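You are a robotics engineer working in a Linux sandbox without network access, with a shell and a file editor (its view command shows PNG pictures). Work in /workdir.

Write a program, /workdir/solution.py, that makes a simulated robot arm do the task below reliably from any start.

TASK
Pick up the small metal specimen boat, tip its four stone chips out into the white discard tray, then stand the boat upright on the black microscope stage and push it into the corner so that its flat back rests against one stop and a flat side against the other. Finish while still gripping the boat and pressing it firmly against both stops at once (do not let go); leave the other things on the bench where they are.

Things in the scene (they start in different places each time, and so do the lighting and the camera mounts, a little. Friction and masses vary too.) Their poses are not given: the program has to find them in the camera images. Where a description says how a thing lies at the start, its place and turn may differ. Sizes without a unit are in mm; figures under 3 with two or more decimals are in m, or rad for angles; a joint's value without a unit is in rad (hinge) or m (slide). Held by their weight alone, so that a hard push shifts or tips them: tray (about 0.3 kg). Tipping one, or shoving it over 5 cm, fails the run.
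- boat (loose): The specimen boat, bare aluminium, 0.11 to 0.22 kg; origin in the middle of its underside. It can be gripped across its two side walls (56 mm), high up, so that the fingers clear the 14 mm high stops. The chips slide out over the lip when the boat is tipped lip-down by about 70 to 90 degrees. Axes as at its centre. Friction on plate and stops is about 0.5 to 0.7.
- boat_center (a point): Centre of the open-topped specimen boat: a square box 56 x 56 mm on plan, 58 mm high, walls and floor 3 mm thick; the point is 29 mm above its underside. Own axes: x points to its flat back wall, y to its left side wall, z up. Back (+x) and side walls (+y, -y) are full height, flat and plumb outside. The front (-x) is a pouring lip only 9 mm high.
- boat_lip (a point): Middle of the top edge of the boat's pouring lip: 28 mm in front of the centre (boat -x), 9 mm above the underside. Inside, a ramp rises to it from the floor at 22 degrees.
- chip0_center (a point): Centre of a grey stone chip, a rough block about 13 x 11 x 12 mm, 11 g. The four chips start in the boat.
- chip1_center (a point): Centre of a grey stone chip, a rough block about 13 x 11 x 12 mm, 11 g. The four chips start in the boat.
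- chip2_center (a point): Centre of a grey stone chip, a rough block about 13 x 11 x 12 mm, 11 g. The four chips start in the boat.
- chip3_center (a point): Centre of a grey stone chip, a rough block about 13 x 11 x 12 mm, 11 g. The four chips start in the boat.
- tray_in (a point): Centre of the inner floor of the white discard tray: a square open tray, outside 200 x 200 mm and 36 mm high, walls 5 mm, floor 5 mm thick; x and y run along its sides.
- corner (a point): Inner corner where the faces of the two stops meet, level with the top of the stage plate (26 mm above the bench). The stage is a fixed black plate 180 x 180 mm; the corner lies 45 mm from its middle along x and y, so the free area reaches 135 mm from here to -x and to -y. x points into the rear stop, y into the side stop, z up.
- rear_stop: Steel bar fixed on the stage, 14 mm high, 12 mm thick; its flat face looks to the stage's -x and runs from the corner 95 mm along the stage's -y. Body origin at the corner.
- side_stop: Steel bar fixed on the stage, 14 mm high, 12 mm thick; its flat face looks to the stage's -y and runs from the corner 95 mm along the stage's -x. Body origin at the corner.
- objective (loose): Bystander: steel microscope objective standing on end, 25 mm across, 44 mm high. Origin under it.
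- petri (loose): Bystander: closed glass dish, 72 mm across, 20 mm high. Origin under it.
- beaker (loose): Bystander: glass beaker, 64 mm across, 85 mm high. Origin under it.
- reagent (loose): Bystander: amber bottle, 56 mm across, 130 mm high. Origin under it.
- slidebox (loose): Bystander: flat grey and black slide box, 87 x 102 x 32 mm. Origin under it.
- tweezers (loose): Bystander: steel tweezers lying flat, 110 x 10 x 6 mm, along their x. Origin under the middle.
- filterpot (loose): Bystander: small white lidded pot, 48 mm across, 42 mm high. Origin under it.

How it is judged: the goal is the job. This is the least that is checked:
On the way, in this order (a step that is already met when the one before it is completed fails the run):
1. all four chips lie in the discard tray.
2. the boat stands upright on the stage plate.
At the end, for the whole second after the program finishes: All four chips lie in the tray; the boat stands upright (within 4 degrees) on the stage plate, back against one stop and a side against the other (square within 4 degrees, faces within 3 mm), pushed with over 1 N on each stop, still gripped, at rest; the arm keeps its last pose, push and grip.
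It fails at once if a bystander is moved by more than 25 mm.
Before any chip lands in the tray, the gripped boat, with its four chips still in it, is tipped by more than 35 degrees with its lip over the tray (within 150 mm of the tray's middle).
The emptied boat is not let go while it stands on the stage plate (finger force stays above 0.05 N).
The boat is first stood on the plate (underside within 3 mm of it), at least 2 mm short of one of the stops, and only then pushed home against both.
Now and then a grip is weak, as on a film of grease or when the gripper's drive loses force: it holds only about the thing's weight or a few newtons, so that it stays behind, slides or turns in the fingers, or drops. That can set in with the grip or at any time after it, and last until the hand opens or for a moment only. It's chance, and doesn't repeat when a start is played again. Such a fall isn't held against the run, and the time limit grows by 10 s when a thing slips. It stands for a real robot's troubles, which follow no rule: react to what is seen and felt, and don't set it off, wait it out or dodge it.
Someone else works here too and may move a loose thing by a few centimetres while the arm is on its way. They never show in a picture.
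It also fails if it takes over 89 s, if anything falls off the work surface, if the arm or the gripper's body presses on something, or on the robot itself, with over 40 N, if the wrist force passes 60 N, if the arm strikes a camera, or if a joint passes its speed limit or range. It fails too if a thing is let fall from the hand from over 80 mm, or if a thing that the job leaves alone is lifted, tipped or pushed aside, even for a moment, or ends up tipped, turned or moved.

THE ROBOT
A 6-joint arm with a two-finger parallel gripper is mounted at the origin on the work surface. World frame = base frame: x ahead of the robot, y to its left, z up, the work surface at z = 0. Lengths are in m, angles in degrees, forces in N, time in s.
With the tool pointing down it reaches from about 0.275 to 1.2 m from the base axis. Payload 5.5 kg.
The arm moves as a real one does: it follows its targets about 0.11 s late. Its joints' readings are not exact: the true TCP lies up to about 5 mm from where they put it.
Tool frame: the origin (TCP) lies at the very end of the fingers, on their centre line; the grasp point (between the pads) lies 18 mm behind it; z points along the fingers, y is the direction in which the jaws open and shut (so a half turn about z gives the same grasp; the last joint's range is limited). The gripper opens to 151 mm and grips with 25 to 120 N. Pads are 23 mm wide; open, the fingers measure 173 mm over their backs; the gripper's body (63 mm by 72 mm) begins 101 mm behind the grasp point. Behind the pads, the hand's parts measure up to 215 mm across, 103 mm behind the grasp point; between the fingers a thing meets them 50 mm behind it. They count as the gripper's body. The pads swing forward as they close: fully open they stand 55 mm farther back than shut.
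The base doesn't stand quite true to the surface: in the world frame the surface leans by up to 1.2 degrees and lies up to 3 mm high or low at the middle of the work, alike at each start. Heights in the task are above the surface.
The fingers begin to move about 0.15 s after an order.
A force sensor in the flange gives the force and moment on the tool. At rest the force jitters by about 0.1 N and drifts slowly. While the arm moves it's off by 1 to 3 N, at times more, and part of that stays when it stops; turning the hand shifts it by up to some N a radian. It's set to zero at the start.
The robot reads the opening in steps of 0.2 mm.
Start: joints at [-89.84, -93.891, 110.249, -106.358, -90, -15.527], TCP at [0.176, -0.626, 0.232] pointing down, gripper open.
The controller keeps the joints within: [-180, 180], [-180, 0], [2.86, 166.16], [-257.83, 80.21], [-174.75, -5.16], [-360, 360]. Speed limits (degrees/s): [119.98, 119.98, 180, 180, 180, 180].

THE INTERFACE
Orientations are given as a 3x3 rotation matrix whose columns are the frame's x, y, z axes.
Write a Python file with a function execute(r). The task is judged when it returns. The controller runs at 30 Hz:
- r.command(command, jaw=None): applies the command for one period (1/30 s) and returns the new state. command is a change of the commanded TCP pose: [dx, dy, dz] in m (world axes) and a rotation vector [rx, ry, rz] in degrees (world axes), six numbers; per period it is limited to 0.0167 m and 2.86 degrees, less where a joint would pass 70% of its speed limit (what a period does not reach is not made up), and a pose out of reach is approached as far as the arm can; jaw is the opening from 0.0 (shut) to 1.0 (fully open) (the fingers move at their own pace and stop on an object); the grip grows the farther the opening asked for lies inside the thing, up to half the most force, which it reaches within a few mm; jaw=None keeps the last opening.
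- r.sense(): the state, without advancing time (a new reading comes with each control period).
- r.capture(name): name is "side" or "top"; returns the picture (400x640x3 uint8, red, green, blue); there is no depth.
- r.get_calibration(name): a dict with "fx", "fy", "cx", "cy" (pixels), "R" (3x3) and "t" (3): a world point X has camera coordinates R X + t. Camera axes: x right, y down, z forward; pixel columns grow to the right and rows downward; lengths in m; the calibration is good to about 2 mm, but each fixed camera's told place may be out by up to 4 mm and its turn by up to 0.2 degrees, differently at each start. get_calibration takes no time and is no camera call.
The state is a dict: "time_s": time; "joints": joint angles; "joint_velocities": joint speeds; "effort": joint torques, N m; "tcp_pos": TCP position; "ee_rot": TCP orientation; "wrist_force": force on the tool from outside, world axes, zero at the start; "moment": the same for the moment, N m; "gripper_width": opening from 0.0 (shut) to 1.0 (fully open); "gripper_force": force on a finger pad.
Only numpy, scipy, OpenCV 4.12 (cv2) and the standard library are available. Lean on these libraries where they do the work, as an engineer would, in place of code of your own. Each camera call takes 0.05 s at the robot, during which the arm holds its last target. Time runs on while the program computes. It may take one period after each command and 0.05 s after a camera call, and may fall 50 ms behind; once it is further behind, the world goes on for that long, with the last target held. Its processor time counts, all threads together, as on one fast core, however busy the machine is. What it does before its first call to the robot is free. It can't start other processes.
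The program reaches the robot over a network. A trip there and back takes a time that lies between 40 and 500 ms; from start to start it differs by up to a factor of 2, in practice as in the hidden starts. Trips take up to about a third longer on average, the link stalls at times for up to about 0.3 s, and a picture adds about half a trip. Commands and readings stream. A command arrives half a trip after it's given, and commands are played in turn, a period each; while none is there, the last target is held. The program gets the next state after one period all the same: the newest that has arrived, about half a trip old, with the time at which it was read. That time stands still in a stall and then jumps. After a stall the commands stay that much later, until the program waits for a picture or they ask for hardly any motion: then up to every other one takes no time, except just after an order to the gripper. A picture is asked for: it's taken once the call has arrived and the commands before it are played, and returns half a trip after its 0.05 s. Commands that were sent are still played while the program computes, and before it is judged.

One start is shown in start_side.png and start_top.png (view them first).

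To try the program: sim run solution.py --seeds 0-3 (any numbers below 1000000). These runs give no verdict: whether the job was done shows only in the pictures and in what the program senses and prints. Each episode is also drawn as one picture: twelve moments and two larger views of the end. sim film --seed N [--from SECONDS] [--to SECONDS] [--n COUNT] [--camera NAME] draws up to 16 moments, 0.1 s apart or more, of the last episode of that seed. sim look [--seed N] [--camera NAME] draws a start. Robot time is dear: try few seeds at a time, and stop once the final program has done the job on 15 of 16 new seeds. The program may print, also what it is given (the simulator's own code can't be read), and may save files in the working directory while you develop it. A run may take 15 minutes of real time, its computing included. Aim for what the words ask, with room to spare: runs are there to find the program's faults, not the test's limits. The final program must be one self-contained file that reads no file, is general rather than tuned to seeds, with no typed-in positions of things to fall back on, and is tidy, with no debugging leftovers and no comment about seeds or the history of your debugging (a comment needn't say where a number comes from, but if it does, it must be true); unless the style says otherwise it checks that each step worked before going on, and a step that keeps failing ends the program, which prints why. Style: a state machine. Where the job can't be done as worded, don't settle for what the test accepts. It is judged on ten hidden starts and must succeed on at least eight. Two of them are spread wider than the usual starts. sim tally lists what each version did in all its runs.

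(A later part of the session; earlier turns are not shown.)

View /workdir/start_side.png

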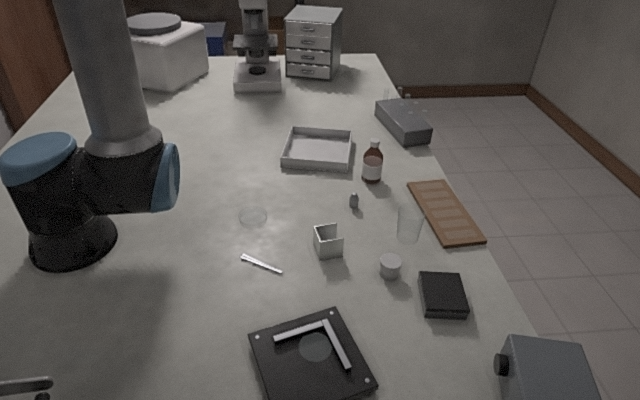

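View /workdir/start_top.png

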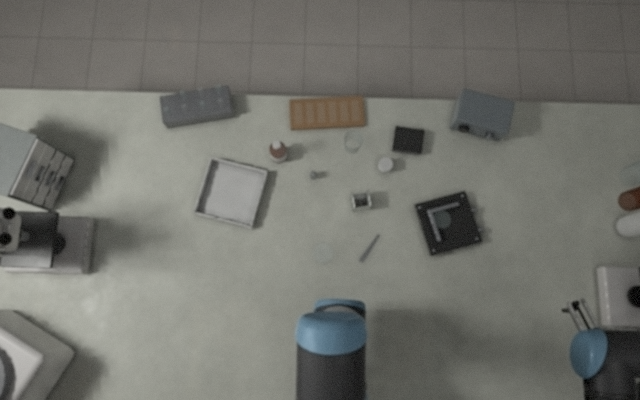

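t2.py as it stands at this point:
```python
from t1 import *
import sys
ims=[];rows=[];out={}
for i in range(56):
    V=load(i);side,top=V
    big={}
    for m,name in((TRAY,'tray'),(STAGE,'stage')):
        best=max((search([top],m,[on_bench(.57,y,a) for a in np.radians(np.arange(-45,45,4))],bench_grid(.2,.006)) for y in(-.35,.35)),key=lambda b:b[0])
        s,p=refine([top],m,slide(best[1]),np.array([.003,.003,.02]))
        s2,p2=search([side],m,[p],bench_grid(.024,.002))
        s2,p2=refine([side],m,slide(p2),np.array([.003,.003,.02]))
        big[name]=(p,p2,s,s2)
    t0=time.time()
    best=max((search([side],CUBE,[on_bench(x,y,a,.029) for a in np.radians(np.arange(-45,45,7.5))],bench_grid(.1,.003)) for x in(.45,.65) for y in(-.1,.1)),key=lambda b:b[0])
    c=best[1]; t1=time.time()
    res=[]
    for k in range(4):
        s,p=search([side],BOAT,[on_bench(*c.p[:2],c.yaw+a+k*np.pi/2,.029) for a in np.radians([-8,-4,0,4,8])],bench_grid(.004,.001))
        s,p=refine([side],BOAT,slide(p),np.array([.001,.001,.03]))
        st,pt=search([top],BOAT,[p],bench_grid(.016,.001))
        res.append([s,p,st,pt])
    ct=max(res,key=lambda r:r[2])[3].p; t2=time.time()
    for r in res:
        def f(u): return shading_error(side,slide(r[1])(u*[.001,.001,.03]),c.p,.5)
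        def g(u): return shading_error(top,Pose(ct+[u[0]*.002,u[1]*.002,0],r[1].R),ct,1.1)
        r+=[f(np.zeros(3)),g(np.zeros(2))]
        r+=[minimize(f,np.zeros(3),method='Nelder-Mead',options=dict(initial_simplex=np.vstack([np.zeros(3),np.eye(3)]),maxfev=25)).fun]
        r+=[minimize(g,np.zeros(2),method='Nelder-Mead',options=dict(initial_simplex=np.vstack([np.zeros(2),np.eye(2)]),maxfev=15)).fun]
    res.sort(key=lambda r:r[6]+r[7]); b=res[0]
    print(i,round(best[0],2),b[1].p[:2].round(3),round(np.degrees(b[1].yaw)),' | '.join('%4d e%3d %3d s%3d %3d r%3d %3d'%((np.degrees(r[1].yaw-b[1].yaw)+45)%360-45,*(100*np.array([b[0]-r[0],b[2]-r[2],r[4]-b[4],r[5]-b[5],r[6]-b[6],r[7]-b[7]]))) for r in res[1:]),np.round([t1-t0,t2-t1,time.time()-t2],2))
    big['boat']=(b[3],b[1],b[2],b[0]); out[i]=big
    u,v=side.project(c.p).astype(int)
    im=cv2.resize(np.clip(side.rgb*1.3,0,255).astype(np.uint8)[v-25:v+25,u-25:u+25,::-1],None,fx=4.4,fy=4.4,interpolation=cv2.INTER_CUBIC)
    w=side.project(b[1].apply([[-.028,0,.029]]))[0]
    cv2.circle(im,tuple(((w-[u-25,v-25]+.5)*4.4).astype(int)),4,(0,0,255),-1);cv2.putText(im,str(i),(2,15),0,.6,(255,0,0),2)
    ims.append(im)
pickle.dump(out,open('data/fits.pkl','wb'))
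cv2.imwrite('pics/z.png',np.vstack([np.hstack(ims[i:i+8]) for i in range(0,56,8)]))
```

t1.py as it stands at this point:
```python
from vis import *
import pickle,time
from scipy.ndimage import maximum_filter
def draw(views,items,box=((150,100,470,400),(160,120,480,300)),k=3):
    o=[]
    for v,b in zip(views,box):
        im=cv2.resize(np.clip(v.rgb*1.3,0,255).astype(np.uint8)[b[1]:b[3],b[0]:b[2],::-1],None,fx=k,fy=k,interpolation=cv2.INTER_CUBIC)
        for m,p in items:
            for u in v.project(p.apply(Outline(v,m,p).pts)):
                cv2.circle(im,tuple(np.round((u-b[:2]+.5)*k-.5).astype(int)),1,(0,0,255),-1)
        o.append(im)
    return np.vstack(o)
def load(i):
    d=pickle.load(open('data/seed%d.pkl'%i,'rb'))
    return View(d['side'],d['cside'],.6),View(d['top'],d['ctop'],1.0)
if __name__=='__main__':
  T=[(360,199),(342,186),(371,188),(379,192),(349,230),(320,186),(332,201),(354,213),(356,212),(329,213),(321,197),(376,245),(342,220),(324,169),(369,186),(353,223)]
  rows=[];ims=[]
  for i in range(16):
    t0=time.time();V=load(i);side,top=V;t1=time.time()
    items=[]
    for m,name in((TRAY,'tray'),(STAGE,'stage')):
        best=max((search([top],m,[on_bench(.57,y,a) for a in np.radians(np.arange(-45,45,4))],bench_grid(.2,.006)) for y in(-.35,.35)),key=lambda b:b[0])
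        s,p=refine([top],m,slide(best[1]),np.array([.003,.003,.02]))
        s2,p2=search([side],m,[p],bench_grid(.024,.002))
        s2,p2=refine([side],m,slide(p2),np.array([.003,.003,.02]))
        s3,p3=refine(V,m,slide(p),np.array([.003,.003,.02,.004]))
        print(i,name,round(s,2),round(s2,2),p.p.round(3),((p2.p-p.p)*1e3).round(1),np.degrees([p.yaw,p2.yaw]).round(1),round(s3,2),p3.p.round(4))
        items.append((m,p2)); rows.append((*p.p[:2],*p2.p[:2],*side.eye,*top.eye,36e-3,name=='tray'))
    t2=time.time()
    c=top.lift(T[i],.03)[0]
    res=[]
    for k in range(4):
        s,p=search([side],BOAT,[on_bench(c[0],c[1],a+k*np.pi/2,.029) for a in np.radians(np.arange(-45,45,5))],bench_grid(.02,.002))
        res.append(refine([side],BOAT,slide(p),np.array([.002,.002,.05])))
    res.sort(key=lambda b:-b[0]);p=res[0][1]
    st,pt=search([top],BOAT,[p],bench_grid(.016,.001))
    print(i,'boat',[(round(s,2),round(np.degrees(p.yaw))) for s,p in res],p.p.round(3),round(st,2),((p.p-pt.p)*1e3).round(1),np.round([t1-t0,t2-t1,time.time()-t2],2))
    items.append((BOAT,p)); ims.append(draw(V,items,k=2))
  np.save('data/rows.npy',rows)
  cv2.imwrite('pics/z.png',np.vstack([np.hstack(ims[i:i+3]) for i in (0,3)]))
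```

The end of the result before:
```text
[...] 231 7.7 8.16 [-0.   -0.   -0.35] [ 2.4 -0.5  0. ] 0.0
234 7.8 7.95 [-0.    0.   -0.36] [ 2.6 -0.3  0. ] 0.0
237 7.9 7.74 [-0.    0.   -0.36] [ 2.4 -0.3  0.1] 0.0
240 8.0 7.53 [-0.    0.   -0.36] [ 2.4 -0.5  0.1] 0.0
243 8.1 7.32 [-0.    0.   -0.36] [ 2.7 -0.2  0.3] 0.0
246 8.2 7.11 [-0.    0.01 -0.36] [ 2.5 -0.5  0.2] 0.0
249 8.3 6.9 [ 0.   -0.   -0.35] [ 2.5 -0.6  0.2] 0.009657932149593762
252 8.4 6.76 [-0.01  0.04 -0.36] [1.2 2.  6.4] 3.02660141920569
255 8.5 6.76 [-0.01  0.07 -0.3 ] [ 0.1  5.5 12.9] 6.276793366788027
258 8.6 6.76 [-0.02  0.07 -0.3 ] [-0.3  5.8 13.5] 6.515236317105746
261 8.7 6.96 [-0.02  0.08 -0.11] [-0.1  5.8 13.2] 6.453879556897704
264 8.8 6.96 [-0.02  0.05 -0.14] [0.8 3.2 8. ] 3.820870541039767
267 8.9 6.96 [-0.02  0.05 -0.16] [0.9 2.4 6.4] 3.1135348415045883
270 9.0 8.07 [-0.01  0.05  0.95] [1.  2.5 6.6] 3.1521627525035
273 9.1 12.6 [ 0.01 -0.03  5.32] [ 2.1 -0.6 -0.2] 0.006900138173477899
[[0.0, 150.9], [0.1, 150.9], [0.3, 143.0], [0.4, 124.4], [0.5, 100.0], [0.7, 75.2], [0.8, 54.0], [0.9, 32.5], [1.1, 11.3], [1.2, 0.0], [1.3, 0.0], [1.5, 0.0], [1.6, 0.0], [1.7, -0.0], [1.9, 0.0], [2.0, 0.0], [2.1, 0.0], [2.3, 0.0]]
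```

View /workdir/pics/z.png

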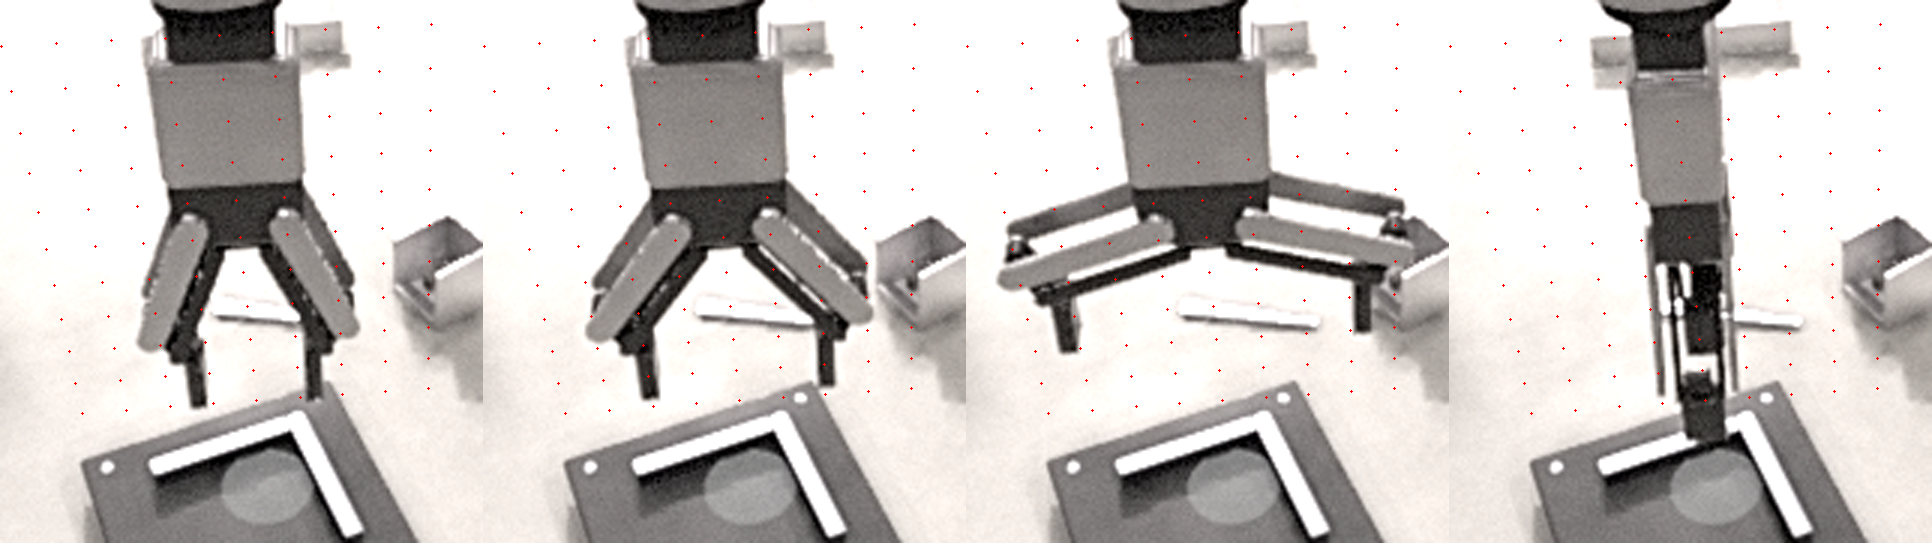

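```bash
cd /workdir; cat > part1.py <<'E'
"""Empty the specimen boat into the discard tray and seat it in the corner of the stage.

Things are found by fitting wire models to the edges in the two camera pictures, the hand's way is
checked against them, and a state machine (class Job) does the work and checks each step.
Units are m, rad, N and s; figures multiplied by MM or DEG are in mm or degrees.
"""
from dataclasses import dataclass
from itertools import product

import cv2
import numpy as np
from scipy.optimize import least_squares, minimize
from scipy.spatial.transform import Rotation

cv2.setNumThreads(1)
MM, DEG = 1e-3, np.pi / 180
UP = np.array([0.0, 0.0, 1.0])

# ---------------------------------------------------------------- geometry

# The bench's fixed lean in the base frame, from stereo and touch: z = BENCH_Z0 + BENCH_SLOPE . xy
BENCH_Z0, BENCH_SLOPE = 0.0108, np.array([-0.013, -0.004])
WORK_LOW, WORK_HIGH = np.array([0.28, -0.56]), np.array([0.88, 0.60])
BOAT_HALF = np.array([28, 28, 29]) * MM
TRAY_FLOOR, TRAY_RIM, PLATE_TOP, STOP_TOP, CORNER = 5 * MM, 36 * MM, 26 * MM, 40 * MM, 45 * MM


def rot(axis, angle):
    return Rotation.from_euler(axis, angle).as_matrix()


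def bench_z(p):
    return BENCH_Z0 + np.asarray(p)[..., :2] @ BENCH_SLOPE


def along_bench(xy):
    """Horizontal shifts, bent to follow the bench."""
    xy = np.asarray(xy, float)
    return np.concatenate([xy, (xy @ BENCH_SLOPE)[..., None]], -1)


class Pose:
    def __init__(self, p=(0, 0, 0), R=np.eye(3)):
        self.p, self.R = np.array(p, float), np.array(R, float)

    def __matmul__(self, other):
        return Pose(self.p + self.R @ other.p, self.R @ other.R)

    def inv(self):
        return Pose(-self.R.T @ self.p, self.R.T)

    def apply(self, pts):
        return np.asarray(pts) @ self.R.T + self.p

    def moved(self, shift):
        return Pose(self.p + shift, self.R)

    def turn_to(self, other):
        return Rotation.from_matrix(other.R @ self.R.T).as_rotvec()

    @property
    def yaw(self):
        """Heading, read from the y axis so that tipping about y leaves it alone."""
        return np.arctan2(-self.R[0, 1], self.R[1, 1])

    @property
    def height(self):
        return self.p[2] - bench_z(self.p)


LEAN = Rotation.from_rotvec([BENCH_SLOPE[1], -BENCH_SLOPE[0], 0]).as_matrix()


def on_bench(xy, yaw=0.0, height=0.0):
    return Pose([xy[0], xy[1], bench_z(xy) + height], LEAN @ rot("z", yaw))


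def grid(reach, step):
    ticks = np.arange(-round(reach / step), round(reach / step) + 1) * step
    return np.stack(np.meshgrid(ticks, ticks), -1).reshape(-1, 2)


# ---------------------------------------------------------------- models of the things

def unblocked(pts, eye, boxes):
    """True for the points whose line to the eye misses all boxes (low corner, high corner)."""
    t = (boxes[None] - pts[:, None, None]) / ((eye - pts)[:, None, None] + 1e-12)
    near, far = t.min(2).max(2), t.max(2).min(2)
    return ~((near < far) & (far > 0)).any(1)


class Wire:
    """A thing's straight edges, the boxes that hide them and its half size on plan, all in mm."""

    def __init__(self, lines, boxes, half, top, spacing):
        pts, tangents = [], []
        for a, b in np.array(lines, float):
            length = np.linalg.norm(b - a)
            n = max(1, round(length / spacing))
            pts += [a + (b - a) * (i + 0.5) / n for i in range(n)]
            tangents += [(b - a) / length] * n
        self.pts, self.tangents = np.array(pts) * MM, np.array(tangents)
        self.boxes = np.array(boxes, float).reshape(-1, 2, 3) * MM
        self.half, self.top = np.array(half) * MM, top * MM

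    def outline(self, eye):
        seen = unblocked(self.pts, eye, self.boxes)
        return self.pts[seen], self.tangents[seen]

    def plan_distance(self, pts):
        d = np.abs(pts[..., :2]) - self.half
        return np.linalg.norm(np.maximum(d, 0), axis=-1) + np.minimum(d.max(-1), 0)


class Round:
    """A stack of upright cylinders (radius, bottom, top in mm)."""

    def __init__(self, parts, glass=False):
        self.parts, self.glass = np.array(parts) * MM, glass
        self.radius, self.top = self.parts[:, 0].max(), self.parts[:, 2].max()

    def outline(self, eye):
        pts, tangents = [], []
        for radius, bottom, top in self.parts:
            quarter = max(2, round(radius / (5 * MM)))
            a = np.arctan2(eye[1], eye[0]) + np.arange(4 * quarter) * np.pi / 2 / quarter
            ring = radius * np.c_[np.cos(a), np.sin(a), 0 * a]
            along = np.c_[-np.sin(a), np.cos(a), 0 * a]
            foot = (ring @ eye > 0) | self.glass
            side = np.outer(np.arange(bottom + 4 * MM, top, 8 * MM), UP)
            pts += [ring + top * UP, ring[foot] + bottom * UP, ring[quarter] + side, ring[-quarter] + side]
            tangents += [along, along[foot], np.tile(UP, (2 * len(side), 1))]
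        return np.vstack(pts), np.vstack(tangents)

    def plan_distance(self, pts):
        return np.linalg.norm(pts[..., :2], axis=-1) - self.radius


def loop(corners, z):
    return [((*a, z), (*b, z)) for a, b in zip(corners, corners[1:] + corners[:1])]


def rectangle(hx, hy, z):
    return loop([(hx, hy), (-hx, hy), (-hx, -hy), (hx, -hy)], z)


def posts(xs, ys, bottom, top):
    return [((x, y, bottom), (x, y, top)) for x in xs for y in ys]


BOAT = Wire(
    loop([(-28, 26.5), (26.5, 26.5), (26.5, -26.5), (-28, -26.5)], 29)[:3] + rectangle(28, 28, -29)
    + posts([28], [28, -28], -29, 29) + posts([-28], [27, -27], -29, 29) + posts([25], [25, -25], -26, 29)
    + [((-27, -25, -20), (-27, 25, -20))],
    [((-27, 26, -28), (27, 27, 28)), ((-27, -27, -28), (27, -26, 28)), ((26, -27, -28), (27, 27, 28)),
     ((-27, -27, -28), (27, 27, -27)), ((-27.5, -27, -28), (-26.5, 27, -21))],
    half=(28, 28), top=29, spacing=7)
BOAT_SOLID = np.array([((-28, 25, -29), (28, 28, 29)), ((-28, -28, -29), (28, -25, 29)),
                       ((25, -28, -29), (28, 28, 29)), ((-28, -28, -29), (28, 28, -26)),
                       ((-28, -28, -29), (-25, 28, -20))]) * MM
TRAY = Wire(
    rectangle(97.5, 97.5, 36) + rectangle(100, 100, 0) + rectangle(95, 95, 5)
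    + posts([100, -100], [100, -100], 0, 36),
    [((-98, -98, 1), (98, 98, 4))] + [((s - 1, -98, 1), (s + 1, 98, 35)) for s in (97.5, -97.5)]
    + [((-98, s - 1, 1), (98, s + 1, 35)) for s in (97.5, -97.5)],
    half=(100, 100), top=36, spacing=16)
STAGE = Wire(
    rectangle(90, 90, 26) + loop([(45, 45), (-50, 45), (-50, 57), (57, 57), (57, -50), (45, -50)], 40),
    [], half=(90, 90), top=26, spacing=14)
SLIDEBOX = Wire(rectangle(43.5, 51, 32) + rectangle(43.5, 51, 0), [((-42, -50, 1), (42, 50, 31))],
                half=(43.5, 51), top=32, spacing=12)
TWEEZERS = Wire([((-55, 0, 4), (55, 0, 4))], [], half=(55, 5), top=6, spacing=6)
REAGENT = Round([(28, 0, 70), (13, 115, 130)])
FILTERPOT = Round([(24, 0, 42)])
BEAKER = Round([(32, 0, 85)], glass=True)
OBJECTIVE = Round([(12.5, 0, 44)])
PETRI = Round([(36, 0, 20)], glass=True)


@dataclass
class Thing:
    model: object
    pose: Pose

    def plan_distance(self, pts):
        return self.model.plan_distance(self.pose.inv().apply(pts))


# ---------------------------------------------------------------- seeing

class Camera:
    def __init__(self, name, calibration, blur):
        c = calibration
        self.name, self.blur = name, blur
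        self.K = np.array([[c["fx"], 0, c["cx"]], [0, c["fy"], c["cy"]], [0, 0, 1]])
        self.pose = Pose(c["t"], c["R"]).inv()

    def rays(self, pts, pose=None):
        return (pose or self.pose).inv().apply(pts) @ self.K.T

    def project(self, pts, pose=None):
        h = self.rays(pts, pose)
        return h[..., :2] / h[..., 2:]


class View:
    """A picture and, for each of BINS directions, how much each pixel looks like an edge or a line."""
    BINS = 12

    def __init__(self, camera, frames):
        self.camera = camera
        self.gray = cv2.cvtColor(np.mean(frames, 0, dtype=np.float32), cv2.COLOR_RGB2GRAY) + 20
        smooth = cv2.GaussianBlur(np.log(self.gray), (0, 0), camera.blur)
        gx, gy = (cv2.Sobel(smooth, -1, *d, scale=1 / 8) for d in ((1, 0), (0, 1)))
        gxx, gxy, gyy = (cv2.Sobel(smooth, -1, *d, scale=(camera.blur + 0.5) / 4)
                         for d in ((2, 0), (1, 1), (0, 2)))
        energy = []
        for a in np.arange(self.BINS) * np.pi / self.BINS:
            c, s = float(np.cos(a)), float(np.sin(a))
            energy.append(cv2.magnitude(c * gx + s * gy, c * c * gxx + 2 * c * s * gxy + s * s * gyy))
        across = self.BINS // 2
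        total = energy[0] + energy[across]
        level = 0.012 + 0.5 * total + 0.5 * cv2.GaussianBlur(total, (0, 0), 2.0)
        self.edges = np.vstack([(e - 0.7 * energy[i - across]) / level for i, e in enumerate(energy)])


class Outline:
    """The part of a model that one view sees near one pose; screens are (pose, boxes) in the way."""

    def __init__(self, view, model, pose, screens=()):
        camera = view.camera
        eye = camera.pose.p
        pts, tangents = model.outline(pose.inv().apply(eye))
        world = pose.apply(pts)
        uv = camera.project(world)
        rows, columns = view.gray.shape
        keep = (uv > 3).all(1) & (uv < (columns - 4, rows - 4)).all(1)
        for frame, boxes in screens:
            keep &= unblocked(frame.inv().apply(world), frame.inv().apply(eye), boxes)
        d = (camera.project(pose.apply(pts + tangents * MM)) - uv)[keep]
        self.view, self.pts, self.share = view, pts[keep], keep.mean()
        self.weight = np.float32(np.linalg.norm(d, axis=1) * np.linalg.norm(pose.p - eye) / camera.K[0, 0] / MM)
        self.row = np.float32(np.round(np.arctan2(d[:, 0], -d[:, 1]) / np.pi * View.BINS) % View.BINS * rows)

    def total(self, pose, shifts):
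        if not len(self.pts):
            return np.zeros(len(shifts))
        camera = self.view.camera
        a = np.float32(camera.rays(pose.apply(self.pts)))
        b = np.float32(shifts @ camera.pose.R @ camera.K.T)
        depth = b[:, 2:] + a[:, 2]
        x = (b[:, :1] + a[:, 0]) / depth
        y = np.clip((b[:, 1:2] + a[:, 1]) / depth, 0, len(self.view.gray) - 1) + self.row
        return cv2.remap(self.view.edges, x, y, cv2.INTER_LINEAR) @ self.weight


NO_SHIFT = np.zeros((1, 3))


def agreement(outlines, pose, shifts=NO_SHIFT):
    """Mean edge strength under the outlines, for each shift of the pose."""
    return sum(o.total(pose, shifts) for o in outlines) / max(8, sum(o.weight.sum() for o in outlines))


def search(views, model, poses, shifts, screens=(), taken=(), gap=0.0):
    """The best (score, pose) among all poses and shifts that keep `gap` from the things in `taken`."""
    best, free = (-np.inf, poses[0]), {}
    for pose in poses:
        place = tuple(pose.p)
        if place not in free:
            free[place] = shifts
            for thing in taken:
                free[place] = free[place][thing.plan_distance(pose.p + free[place]) > gap]
        if len(free[place]):
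            scores = agreement([Outline(v, model, pose, screens) for v in views], pose, free[place])
            if scores.max() > best[0]:
                best = (scores.max(), pose.moved(free[place][scores.argmax()]))
    return best


def polish(cost, n, evaluations):
    start = np.vstack([np.zeros(n), np.eye(n)])
    result = minimize(cost, start[0], method="Nelder-Mead",
                      options=dict(initial_simplex=start, xatol=0.05, fatol=1e-3, maxfev=evaluations))
    return result.fun, result.x


def slid(pose, u):
    """The pose slid and turned on the bench by u, in steps of about half a pixel."""
    return Pose(pose.p + along_bench(u[:2] * 1.5 * MM), rot("z", u[2] * 1.5 * DEG) @ pose.R)


def refine(views, model, pose, screens=(), vary=slid):
    outlines = [Outline(v, model, pose, screens) for v in views]
    cost, u = polish(lambda u: -agreement(outlines, vary(pose, u))[0], 3, 90)
    return -cost, vary(pose, u)


def search_bench(views, model, yaws, step, taken=(), gap=0.0, height=0.0):
    """Search the whole work area, tile by tile, since an outline changes with its place."""
    tile = 0.2
    xs, ys = (np.arange(low + tile / 2, high, tile) for low, high in zip(WORK_LOW, WORK_HIGH))
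    poses = [on_bench(xy, yaw, height) for xy in product(xs, ys) for yaw in yaws]
    return search(views, model, poses, along_bench(grid(tile / 2, step)), taken=taken, gap=gap)


def find_near(views, model, pose, reach, turns=(0,), screens=()):
    poses = [Pose(pose.p, rot("z", a) @ pose.R) for a in turns]
    _, pose = search(views, model, poses, along_bench(grid(reach, 2 * MM)), screens)
    return refine(views, model, pose, screens)


def register(cameras, sightings):
    """Correct the cameras' told poses so that both agree on the squares (per thing: a pose per camera)."""
    corners = np.array(list(product((-0.09, 0.09), (-0.09, 0.09), [0.03])))
    pixels = [[c.project(pose.apply(corners)) for c, pose in zip(cameras, seen)] for seen in sightings]
    spread = np.array([2.5 * MM] * 3 + [0.12 * DEG] * 3)

    def unpack(u):
        errors = u[:12].reshape(2, 6) * spread
        mounts = [c.pose @ Pose(e[:3], Rotation.from_rotvec(e[3:]).as_matrix()) for c, e in zip(cameras, errors)]
        return mounts, [slid(seen[0], v) for seen, v in zip(sightings, u[12:].reshape(-1, 3))]

    def residuals(u):
        mounts, poses = unpack(u)
        misfit = [c.project(pose.apply(corners), mount) - uv
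                  for pose, seen in zip(poses, pixels) for c, mount, uv in zip(cameras, mounts, seen)]
        return np.r_[u[:12], np.ravel(misfit) / 0.7]

    mounts, poses = unpack(least_squares(residuals, np.zeros(12 + 3 * len(sightings)), max_nfev=5).x)
    for camera, mount in zip(cameras, mounts):
        camera.pose = mount
    return poses


def shading_error(view, pose, centre, screens=()):
    """Log misfit of the picture round `centre` with a drawn boat whose faces may have any smooth shade."""
    camera, fine = view.camera, 3
    half = int(camera.K[0, 0] * 52 * MM / np.linalg.norm(centre - camera.pose.p)) + 1
    n = 2 * half + 1
    u0, v0 = np.round(camera.project(centre))
    patch = cv2.getRectSubPix(view.gray, (n, n), (u0, v0)).ravel()
    ticks = (np.arange(n * fine) + 0.5) / fine - 0.5 - half
    u, v = (g.ravel() for g in np.meshgrid(ticks + u0, ticks + v0))
    rays = camera.pose.R @ np.linalg.inv(camera.K) @ np.stack([u, v, np.ones(u.size)])
    ray, eye = np.float32(pose.R.T @ rays), np.float32(pose.inv().apply(camera.pose.p))
    depth, label, faces = np.full(u.size, np.inf, np.float32), np.zeros(u.size, int), {}
    for (low, high), k in product(BOAT_SOLID, range(3)):
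        plane = high[k] if eye[k] > high[k] else low[k]
        t = np.float32(plane - eye[k]) / ray[k]
        hit = t < depth
        for j in {0, 1, 2} - {k}:
            c = eye[j] + t * ray[j]
            hit &= (c > low[j]) & (c < high[j])
        depth[hit], label[hit] = t[hit], faces.setdefault((k, plane), len(faces) + 1)
    cell, m = np.arange(n * fine) // fine, len(faces) + 1
    cover = np.bincount((cell[:, None] * n + cell).ravel() * m + label, minlength=n * n * m)
    cover = cv2.GaussianBlur(np.float32(cover.reshape(n, n, m) / fine ** 2), (0, 0), camera.blur).reshape(-1, m)
    x, y = (g.reshape(-1, 1) for g in np.meshgrid(*[np.linspace(-1, 1, n, dtype=np.float32)] * 2))
    tents_x, tents_y = (np.maximum(0, 1 - 3 * np.abs(c - np.linspace(-1, 1, 7))) for c in (x, y))
    background = cover[:, :1] * (tents_x[:, :, None] * tents_y[:, None]).reshape(n * n, -1)
    inside = (x * x + y * y < 1).ravel()
    A = np.hstack([cover, cover[:, 1:] * x, cover[:, 1:] * y, background])[inside]
    b = (patch / patch.mean() - 1)[inside]
    ridge = np.diag(np.r_[np.full(m, 0.02), np.full(A.shape[1] - m, 0.1)])
    misfit = b - A @ np.linalg.solve(A.T @ A + ridge, A.T @ b)
    return np.log(np.mean(np.hypot(misfit, 0.02)))


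def choose_facing(views, poses):
    """Of boat poses that share nearly one outline, the one that edges and shading fit best."""
    side, top = views
    ranked = []
    for pose in poses:
        score, fit = find_near([side], BOAT, pose, 4 * MM, np.arange(-8, 9, 4) * DEG)
        top_score, top_fit = search([top], BOAT, [fit], along_bench(grid(5 * MM, MM)))
        shade, u = polish(lambda u: shading_error(side, slid(fit, 0.7 * u), poses[0].p), 3, 22)
        top_shade, _ = polish(lambda u: shading_error(top, slid(top_fit, np.r_[u, 0]), poses[0].p), 2, 12)
        ranked.append((2 * score + top_score - shade - 0.7 * top_shade, score, fit))
    ranked.sort(key=lambda entry: -entry[0])
    return ranked


def find_boat(views, taken):
    yaws = np.arange(0, 360, 10) * DEG
    _, pose = search_bench(views[:1], BOAT, yaws, 3 * MM, taken, 25 * MM, BOAT_HALF[2])
    return choose_facing(views, [pose @ Pose(R=rot("z", k * np.pi / 2)) for k in range(4)])


def survey(views):
    """Find everything on the bench. Returns {model: Thing} and {model: score}."""
    side, top = views
    things, scores, sightings = {}, {}, []
    for model, yaws in ((STAGE, np.arange(0, 360, 6)), (TRAY, np.arange(0, 90, 5))):
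        _, pose = search_bench([top], model, yaws * DEG, 7 * MM, list(things.values()), 80 * MM)
        scores[model], pose = find_near([top], model, pose, 6 * MM, np.arange(-4, 5, 2) * DEG)
        sightings.append([find_near([side], model, pose, 24 * MM)[1], pose])
        things[model] = Thing(model, pose)
    for thing, pose in zip(things.values(), register([side.camera, top.camera], sightings)):
        thing.pose = pose

    def add(model, yaws, step, gap):
        _, pose = search_bench(views, model, np.array(yaws) * DEG, step, list(things.values()), gap)
        scores[model], pose = find_near(views, model, pose, 4 * MM)
        things[model] = Thing(model, pose)

    add(SLIDEBOX, range(0, 180, 10), 6 * MM, 40 * MM)
    add(REAGENT, [0], 3 * MM, 25 * MM)
    ranked = find_boat(views, list(things.values()))
    _, scores[BOAT], pose = ranked[0]
    things[BOAT] = Thing(BOAT, pose)
    for model in (FILTERPOT, BEAKER, OBJECTIVE, PETRI):
        add(model, [0], 2.5 * MM, model.radius)
    add(TWEEZERS, range(0, 180, 6), 4 * MM, 12 * MM)
    return things, scores, ranked
E
cat > t5.py <<'E'
import os;os.environ['OMP_NUM_THREADS']=os.environ['OPENBLAS_NUM_THREADS']='1'
import sys,pickle,time,importlib
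M=importlib.import_module(sys.argv[1]); globals().update(vars(M)); 
from multiprocessing import Pool
names={v:k for k,v in vars(M).items() if isinstance(v,(Wire,Round))}
def load(i):
    d=pickle.load(open('data/seed%d.pkl'%i,'rb'))
    return [View(Camera(n,d['c'+n],b),d[n]) for n,b in(('side',.6),('top',1.0))]
def one(i):
    V=load(i);t=time.time();th,sc,rk=survey(V);t=time.time()-t
    b=th[BOAT].pose
    edge=b.apply(np.array([[x,y,0] for x in(-.028,-.014,0,.014,.028) for y in(-.028,.028)]))
    near=min((th[m].plan_distance(edge).min(),names[m]) for m in th if m not in(BOAT,TWEEZERS,PETRI))
    s='%d %.1fs '%(i,t)+' '.join('%s %.2f'%(names[m][:4],sc[m]) for m in sc)+' yaw %d margin %.2f near %d %s'%(b.yaw/DEG,rk[0][0]-rk[1][0],near[0]*1e3,near[1])
    im=cv2.cvtColor(np.clip(V[0].gray*1.3-20,0,255).astype(np.uint8),cv2.COLOR_GRAY2BGR)
    for k,(m,x) in enumerate(th.items()):
        for u in V[0].camera.project(x.pose.apply(Outline(V[0],m,x.pose).pts)): 
            cv2.circle(im,tuple(np.round(u).astype(int)),0 if k<5 else 1,[(0,0,255),(0,0,255),(0,0,255),(0,255,255),(0,0,255),(255,0,0),(0,160,0),(255,0,255),(255,255,0),(0,128,255)][k],-1)
    im=im[110:350,200:470].copy();cv2.putText(im,str(i),(2,15),0,.6,(255,0,0),2)
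    return s,im,{names[m]:(x.pose.p,x.pose.R) for m,x in th.items()}
if sys.argv[0]=='t5.py':
  import __main__; one.__module__='__main__'
  with Pool(4) as p: R=p.map(one,range(56))
  for r in R:print(r[0])
  pickle.dump([r[2] for r in R],open('data/things.pkl','wb'))
  cv2.imwrite('pics/z.png',np.vstack([np.hstack([r[1] for r in R[i:i+7]]) for i in range(0,56,7)]))
E
sed -i 's/globals().update(vars(M));/globals().update({k:v for k,v in vars(M).items() if k[0]!="_"})/' t5.py
python3 t5.py part1
```

View /workdir/pics/z.png

```text
0 3.2s STAG 0.70 TRAY 0.71 SLID 0.76 REAG 0.45 BOAT 0.70 FILT 0.58 BEAK 0.34 OBJE 0.45 PETR 0.40 TWEE 0.94 yaw 73 margin 0.27 near 0 REAGENT
1 3.4s STAG 0.77 TRAY 0.63 SLID 0.77 REAG 0.51 BOAT 0.39 FILT 0.45 BEAK 0.38 OBJE 0.40 PETR 0.37 TWEE 0.85 yaw -8 margin 0.10 near 17 STAGE
2 3.1s STAG 0.75 TRAY 0.81 SLID 0.73 REAG 0.50 BOAT 0.62 FILT 0.51 BEAK 0.37 OBJE 0.42 PETR 0.39 TWEE 0.95 yaw -45 margin 0.38 near 50 SLIDEBOX
3 3.2s STAG 0.69 TRAY 0.72 SLID 0.73 REAG 0.43 BOAT 0.71 FILT 0.56 BEAK 0.35 OBJE 0.37 PETR 0.36 TWEE 0.98 yaw 164 margin 0.50 near 44 TRAY
4 3.3s STAG 0.72 TRAY 0.68 SLID 0.71 REAG 0.43 BOAT 0.60 FILT 0.50 BEAK 0.38 OBJE 0.42 PETR 0.34 TWEE 0.99 yaw 110 margin 0.43 near 107 TRAY
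5 3.4s STAG 0.68 TRAY 0.73 SLID 0.76 REAG 0.51 BOAT 0.73 FILT 0.49 BEAK 0.45 OBJE 0.31 PETR 0.39 TWEE 0.87 yaw -16 margin 0.11 near 8 TRAY
6 3.2s STAG 0.75 TRAY 0.82 SLID 0.68 REAG 0.47 BOAT 0.66 FILT 0.47 BEAK 0.38 OBJE 0.40 PETR 0.36 TWEE 0.90 yaw 29 margin 0.63 near 85 BEAKER
7 3.4s STAG 0.75 TRAY 0.68 SLID 0.75 REAG 0.46 BOAT 0.60 FILT 0.48 BEAK 0.40 OBJE 0.39 PETR 0.37 TWEE 0.98 yaw -53 margin 0.28 near 137 FILTERPOT
8 3.5s STAG 0.84 TRAY 0.71 SLID 0.71 REAG 0.47 BOAT 0.00 FILT 0.44 BEAK 0.38 OBJE 0.40 PETR 0.33 TWEE 0.90 yaw 91 margin 0.02 near 0 STAGE
9 3.3s STAG 0.72 TRAY 0.72 SLID 0.79 REAG 0.50 BOAT 0.35 FILT 0.56 BEAK 0.37 OBJE 0.43 PETR 0.38 TWEE 0.95 yaw 104 margin 0.03 near -5 TRAY
10 3.2s STAG 0.78 TRAY 0.76 SLID 0.73 REAG 0.48 BOAT 0.26 FILT 0.55 BEAK 0.36 OBJE 0.34 PETR 0.40 TWEE 0.89 yaw 6 margin 0.19 near -3 TRAY
11 3.2s STAG 0.72 TRAY 0.76 SLID 0.79 REAG 0.46 BOAT 0.82 FILT 0.50 BEAK 0.43 OBJE 0.43 PETR 0.37 TWEE 0.94 yaw 0 margin 0.36 near 139 TRAY
12 3.2s STAG 0.71 TRAY 0.78 SLID 0.72 REAG 0.52 BOAT 0.63 FILT 0.57 BEAK 0.46 OBJE 0.40 PETR 0.26 TWEE 0.82 yaw 128 margin 0.50 near 47 TRAY
13 3.3s STAG 0.77 TRAY 0.82 SLID 0.80 REAG 0.50 BOAT 0.39 FILT 0.61 BEAK 0.36 OBJE 0.34 PETR 0.42 TWEE 0.92 yaw -178 margin 0.05 near -2 STAGE
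14 3.2s STAG 0.74 TRAY 0.83 SLID 0.76 REAG 0.50 BOAT 0.64 FILT 0.54 BEAK 0.41 OBJE 0.41 PETR 0.38 TWEE 0.95 yaw -151 margin 0.42 near 29 FILTERPOT
15 3.4s STAG 0.81 TRAY 0.74 SLID 0.76 REAG 0.47 BOAT 0.26 FILT 0.49 BEAK 0.44 OBJE 0.42 PETR 0.42 TWEE 0.93 yaw -176 margin 0.05 near 19 STAGE
16 3.2s STAG 0.74 TRAY 0.79 SLID 0.72 REAG 0.51 BOAT 0.65 FILT 0.54 BEAK 0.42 OBJE 0.41 PETR 0.34 TWEE 0.91 yaw -137 margin 0.37 near 29 FILTERPOT
17 3.1s STAG 0.71 TRAY 0.69 SLID 0.67 REAG 0.45 BOAT 0.67 FILT 0.42 BEAK 0.39 OBJE 0.42 PETR 0.38 TWEE 0.87 yaw 3 margin 0.31 near 111 BEAKER
18 3.1s STAG 0.79 TRAY 0.75 SLID 0.77 REAG 0.50 BOAT 0.65 FILT 0.51 BEAK 0.46 OBJE 0.36 PETR 0.36 TWEE 0.95 yaw 71 margin 0.29 near 127 OBJECTIVE
19 3.2s STAG 0.70 TRAY 0.83 SLID 0.78 REAG 0.47 BOAT 0.73 FILT 0.60 BEAK 0.42 OBJE 0.42 PETR 0.41 TWEE 0.95 yaw -172 margin 0.47 near 38 FILTERPOT
20 3.2s STAG 0.75 TRAY 0.69 SLID 0.73 REAG 0.48 BOAT 0.63 FILT 0.53 BEAK 0.39 OBJE 0.43 PETR 0.36 TWEE 0.96 yaw -116 margin 0.21 near 104 TRAY
21 3.2s STAG 0.76 TRAY 0.60 SLID 0.66 REAG 0.51 BOAT 0.67 FILT 0.50 BEAK 0.39 OBJE 0.42 PETR 0.36 TWEE 0.90 yaw -74 margin 0.49 near -2 BEAKER
22 3.1s STAG 0.80 TRAY 0.75 SLID 0.73 REAG 0.46 BOAT 0.63 FILT 0.45 BEAK 0.37 OBJE 0.40 PETR 0.35 TWEE 0.88 yaw 125 margin 0.41 near 72 TRAY
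23 3.3s STAG 0.76 TRAY 0.74 SLID 0.77 REAG 0.51 BOAT 0.64 FILT 0.58 BEAK 0.29 OBJE 0.30 PETR 0.40 TWEE 0.90 yaw -160 margin 0.33 near 117 BEAKER
24 3.3s STAG 0.68 TRAY 0.71 SLID 0.76 REAG 0.46 BOAT 0.41 FILT 0.52 BEAK 0.36 OBJE 0.35 PETR 0.36 TWEE 0.89 yaw -175 margin 0.19 near 7 TRAY
25 3.1s STAG 0.68 TRAY 0.80 SLID 0.74 REAG 0.49 BOAT 0.68 FILT 0.54 BEAK 0.31 OBJE 0.46 PETR 0.33 TWEE 0.81 yaw -91 margin 0.19 near 92 STAGE
26 3.1s STAG 0.75 TRAY 0.79 SLID 0.77 REAG 0.49 BOAT 0.60 FILT 0.54 BEAK 0.40 OBJE 0.41 PETR 0.35 TWEE 0.92 yaw -28 margin 0.34 near 98 TRAY
27 3.4s STAG 0.75 TRAY 0.75 SLID 0.70 REAG 0.45 BOAT 0.00 FILT 0.38 BEAK 0.34 OBJE 0.26 PETR 0.35 TWEE 0.85 yaw 81 margin 0.01 near 0 OBJECTIVE
28 3.2s STAG 0.72 TRAY 0.63 SLID 0.77 REAG 0.46 BOAT 0.78 FILT 0.57 BEAK 0.32 OBJE 0.35 PETR 0.37 TWEE 0.83 yaw 94 margin 0.00 near 9 TRAY
29 3.1s STAG 0.80 TRAY 0.68 SLID 0.71 REAG 0.48 BOAT 0.65 FILT 0.47 BEAK 0.41 OBJE 0.28 PETR 0.32 TWEE 0.97 yaw 150 margin 0.43 near 111 FILTERPOT
30 3.1s STAG 0.71 TRAY 0.75 SLID 0.74 REAG 0.51 BOAT 0.77 FILT 0.46 BEAK 0.48 OBJE 0.26 PETR 0.35 TWEE 0.86 yaw -11 margin 0.35 near 69 BEAKER
31 3.2s STAG 0.73 TRAY 0.74 SLID 0.77 REAG 0.45 BOAT 0.63 FILT 0.57 BEAK 0.41 OBJE 0.39 PETR 0.32 TWEE 0.93 yaw 69 margin 0.58 near 60 FILTERPOT
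32 3.4s STAG 0.76 TRAY 0.80 SLID 0.77 REAG 0.50 BOAT 0.00 FILT 0.53 BEAK 0.40 OBJE 0.36 PETR 0.43 TWEE 0.92 yaw -98 margin 0.07 near 31 STAGE
33 3.1s STAG 0.77 TRAY 0.69 SLID 0.70 REAG 0.50 BOAT 0.64 FILT 0.56 BEAK 0.32 OBJE 0.41 PETR 0.30 TWEE 0.86 yaw 110 margin 0.60 near 40 TRAY
34 3.1s STAG 0.73 TRAY 0.68 SLID 0.68 REAG 0.48 BOAT 0.57 FILT 0.45 BEAK 0.34 OBJE 0.37 PETR 0.29 TWEE 0.83 yaw -99 margin 0.11 near 174 TRAY
35 3.3s STAG 0.71 TRAY 0.76 SLID 0.69 REAG 0.47 BOAT 0.65 FILT 0.47 BEAK 0.43 OBJE 0.47 PETR 0.37 TWEE 0.96 yaw -119 margin 0.31 near 47 FILTERPOT
36 3.4s STAG 0.75 TRAY 0.70 SLID 0.75 REAG 0.48 BOAT 0.00 FILT 0.51 BEAK 0.41 OBJE 0.39 PETR 0.39 TWEE 0.95 yaw 81 margin 0.03 near 21 TRAY
37 3.2s STAG 0.76 TRAY 0.70 SLID 0.74 REAG 0.47 BOAT 0.60 FILT 0.56 BEAK 0.36 OBJE 0.48 PETR 0.34 TWEE 0.87 yaw 60 margin 0.50 near 40 TRAY
38 3.2s STAG 0.74 TRAY 0.75 SLID 0.74 REAG 0.47 BOAT 0.62 FILT 0.45 BEAK 0.35 OBJE 0.41 PETR 0.40 TWEE 0.89 yaw -165 margin 0.15 near 162 OBJECTIVE
39 3.3s STAG 0.79 TRAY 0.75 SLID 0.65 REAG 0.45 BOAT 0.67 FILT 0.52 BEAK 0.41 OBJE 0.42 PETR 0.33 TWEE 0.93 yaw 92 margin 0.45 near 76 STAGE
40 3.5s STAG 0.72 TRAY 0.74 SLID 0.70 REAG 0.47 BOAT 0.53 FILT 0.46 BEAK 0.35 OBJE 0.38 PETR 0.32 TWEE 0.85 yaw -87 margin 0.56 near -5 TRAY
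41 3.3s STAG 0.69 TRAY 0.70 SLID 0.63 REAG 0.48 BOAT 0.39 FILT 0.56 BEAK 0.38 OBJE 0.42 PETR 0.33 TWEE 0.92 yaw 177 margin 0.06 near 7 TRAY
42 3.2s STAG 0.68 TRAY 0.72 SLID 0.70 REAG 0.48 BOAT 0.71 FILT 0.58 BEAK 0.26 OBJE 0.43 PETR 0.38 TWEE 0.80 yaw 76 margin 0.42 near -2 REAGENT
43 3.3s STAG 0.68 TRAY 0.73 SLID 0.72 REAG 0.49 BOAT 0.60 FILT 0.49 BEAK 0.39 OBJE 0.43 PETR 0.36 TWEE 0.96 yaw 46 margin 0.41 near 113 FILTERPOT
44 3.3s STAG 0.73 TRAY 0.75 SLID 0.75 REAG 0.45 BOAT 0.66 FILT 0.54 BEAK 0.34 OBJE 0.31 PETR 0.37 TWEE 0.86 yaw 71 margin 0.51 near 0 REAGENT
45 3.1s STAG 0.75 TRAY 0.79 SLID 0.70 REAG 0.51 BOAT 0.60 FILT 0.54 BEAK 0.31 OBJE 0.41 PETR 0.36 TWEE 0.85 yaw 26 margin 0.30 near 63 TRAY
46 3.2s STAG 0.71 TRAY 0.70 SLID 0.81 REAG 0.45 BOAT 0.51 FILT 0.55 BEAK 0.38 OBJE 0.44 PETR 0.38 TWEE 0.95 yaw 84 margin 0.91 near 21 TRAY
47 3.4s STAG 0.73 TRAY 0.77 SLID 0.74 REAG 0.48 BOAT 0.60 FILT 0.57 BEAK 0.35 OBJE 0.40 PETR 0.31 TWEE 0.85 yaw 64 margin 0.51 near 116 STAGE
48 3.5s STAG 0.71 TRAY 0.71 SLID 0.80 REAG 0.51 BOAT 0.61 FILT 0.54 BEAK 0.34 OBJE 0.39 PETR 0.35 TWEE 0.97 yaw 61 margin 0.49 near 90 FILTERPOT
49 3.4s STAG 0.73 TRAY 0.69 SLID 0.73 REAG 0.46 BOAT 0.64 FILT 0.49 BEAK 0.37 OBJE 0.43 PETR 0.35 TWEE 0.96 yaw -9 margin 0.29 near 93 TRAY
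50 3.5s STAG 0.78 TRAY 0.68 SLID 0.73 REAG 0.51 BOAT 0.71 FILT 0.48 BEAK 0.36 OBJE 0.39 PETR 0.34 TWEE 0.92 yaw 2 margin 0.54 near 51 TRAY
51 3.3s STAG 0.78 TRAY 0.84 SLID 0.74 REAG 0.46 BOAT 0.51 FILT 0.47 BEAK 0.36 OBJE 0.36 PETR 0.34 TWEE 0.96 yaw 61 margin 0.01 near 47 STAGE
52 3.4s STAG 0.80 TRAY 0.75 SLID 0.78 REAG 0.51 BOAT 0.50 FILT 0.49 BEAK 0.38 OBJE 0.39 PETR 0.41 TWEE 0.89 yaw 164 margin 0.14 near 0 STAGE
53 3.4s STAG 0.69 TRAY 0.75 SLID 0.81 REAG 0.48 BOAT 0.60 FILT 0.54 BEAK 0.36 OBJE 0.40 PETR 0.32 TWEE 0.96 yaw -115 margin 0.19 near 35 TRAY
54 3.5s STAG 0.69 TRAY 0.68 SLID 0.73 REAG 0.46 BOAT 0.58 FILT 0.56 BEAK 0.30 OBJE 0.41 PETR 0.33 TWEE 0.89 yaw 132 margin 0.47 near 80 TRAY
55 3.4s STAG 0.72 TRAY 0.76 SLID 0.78 REAG 0.49 BOAT 0.70 FILT 0.49 BEAK 0.49 OBJE 0.42 PETR 0.35 TWEE 0.87 yaw -123 margin 0.41 near 58 OBJECTIVE
```

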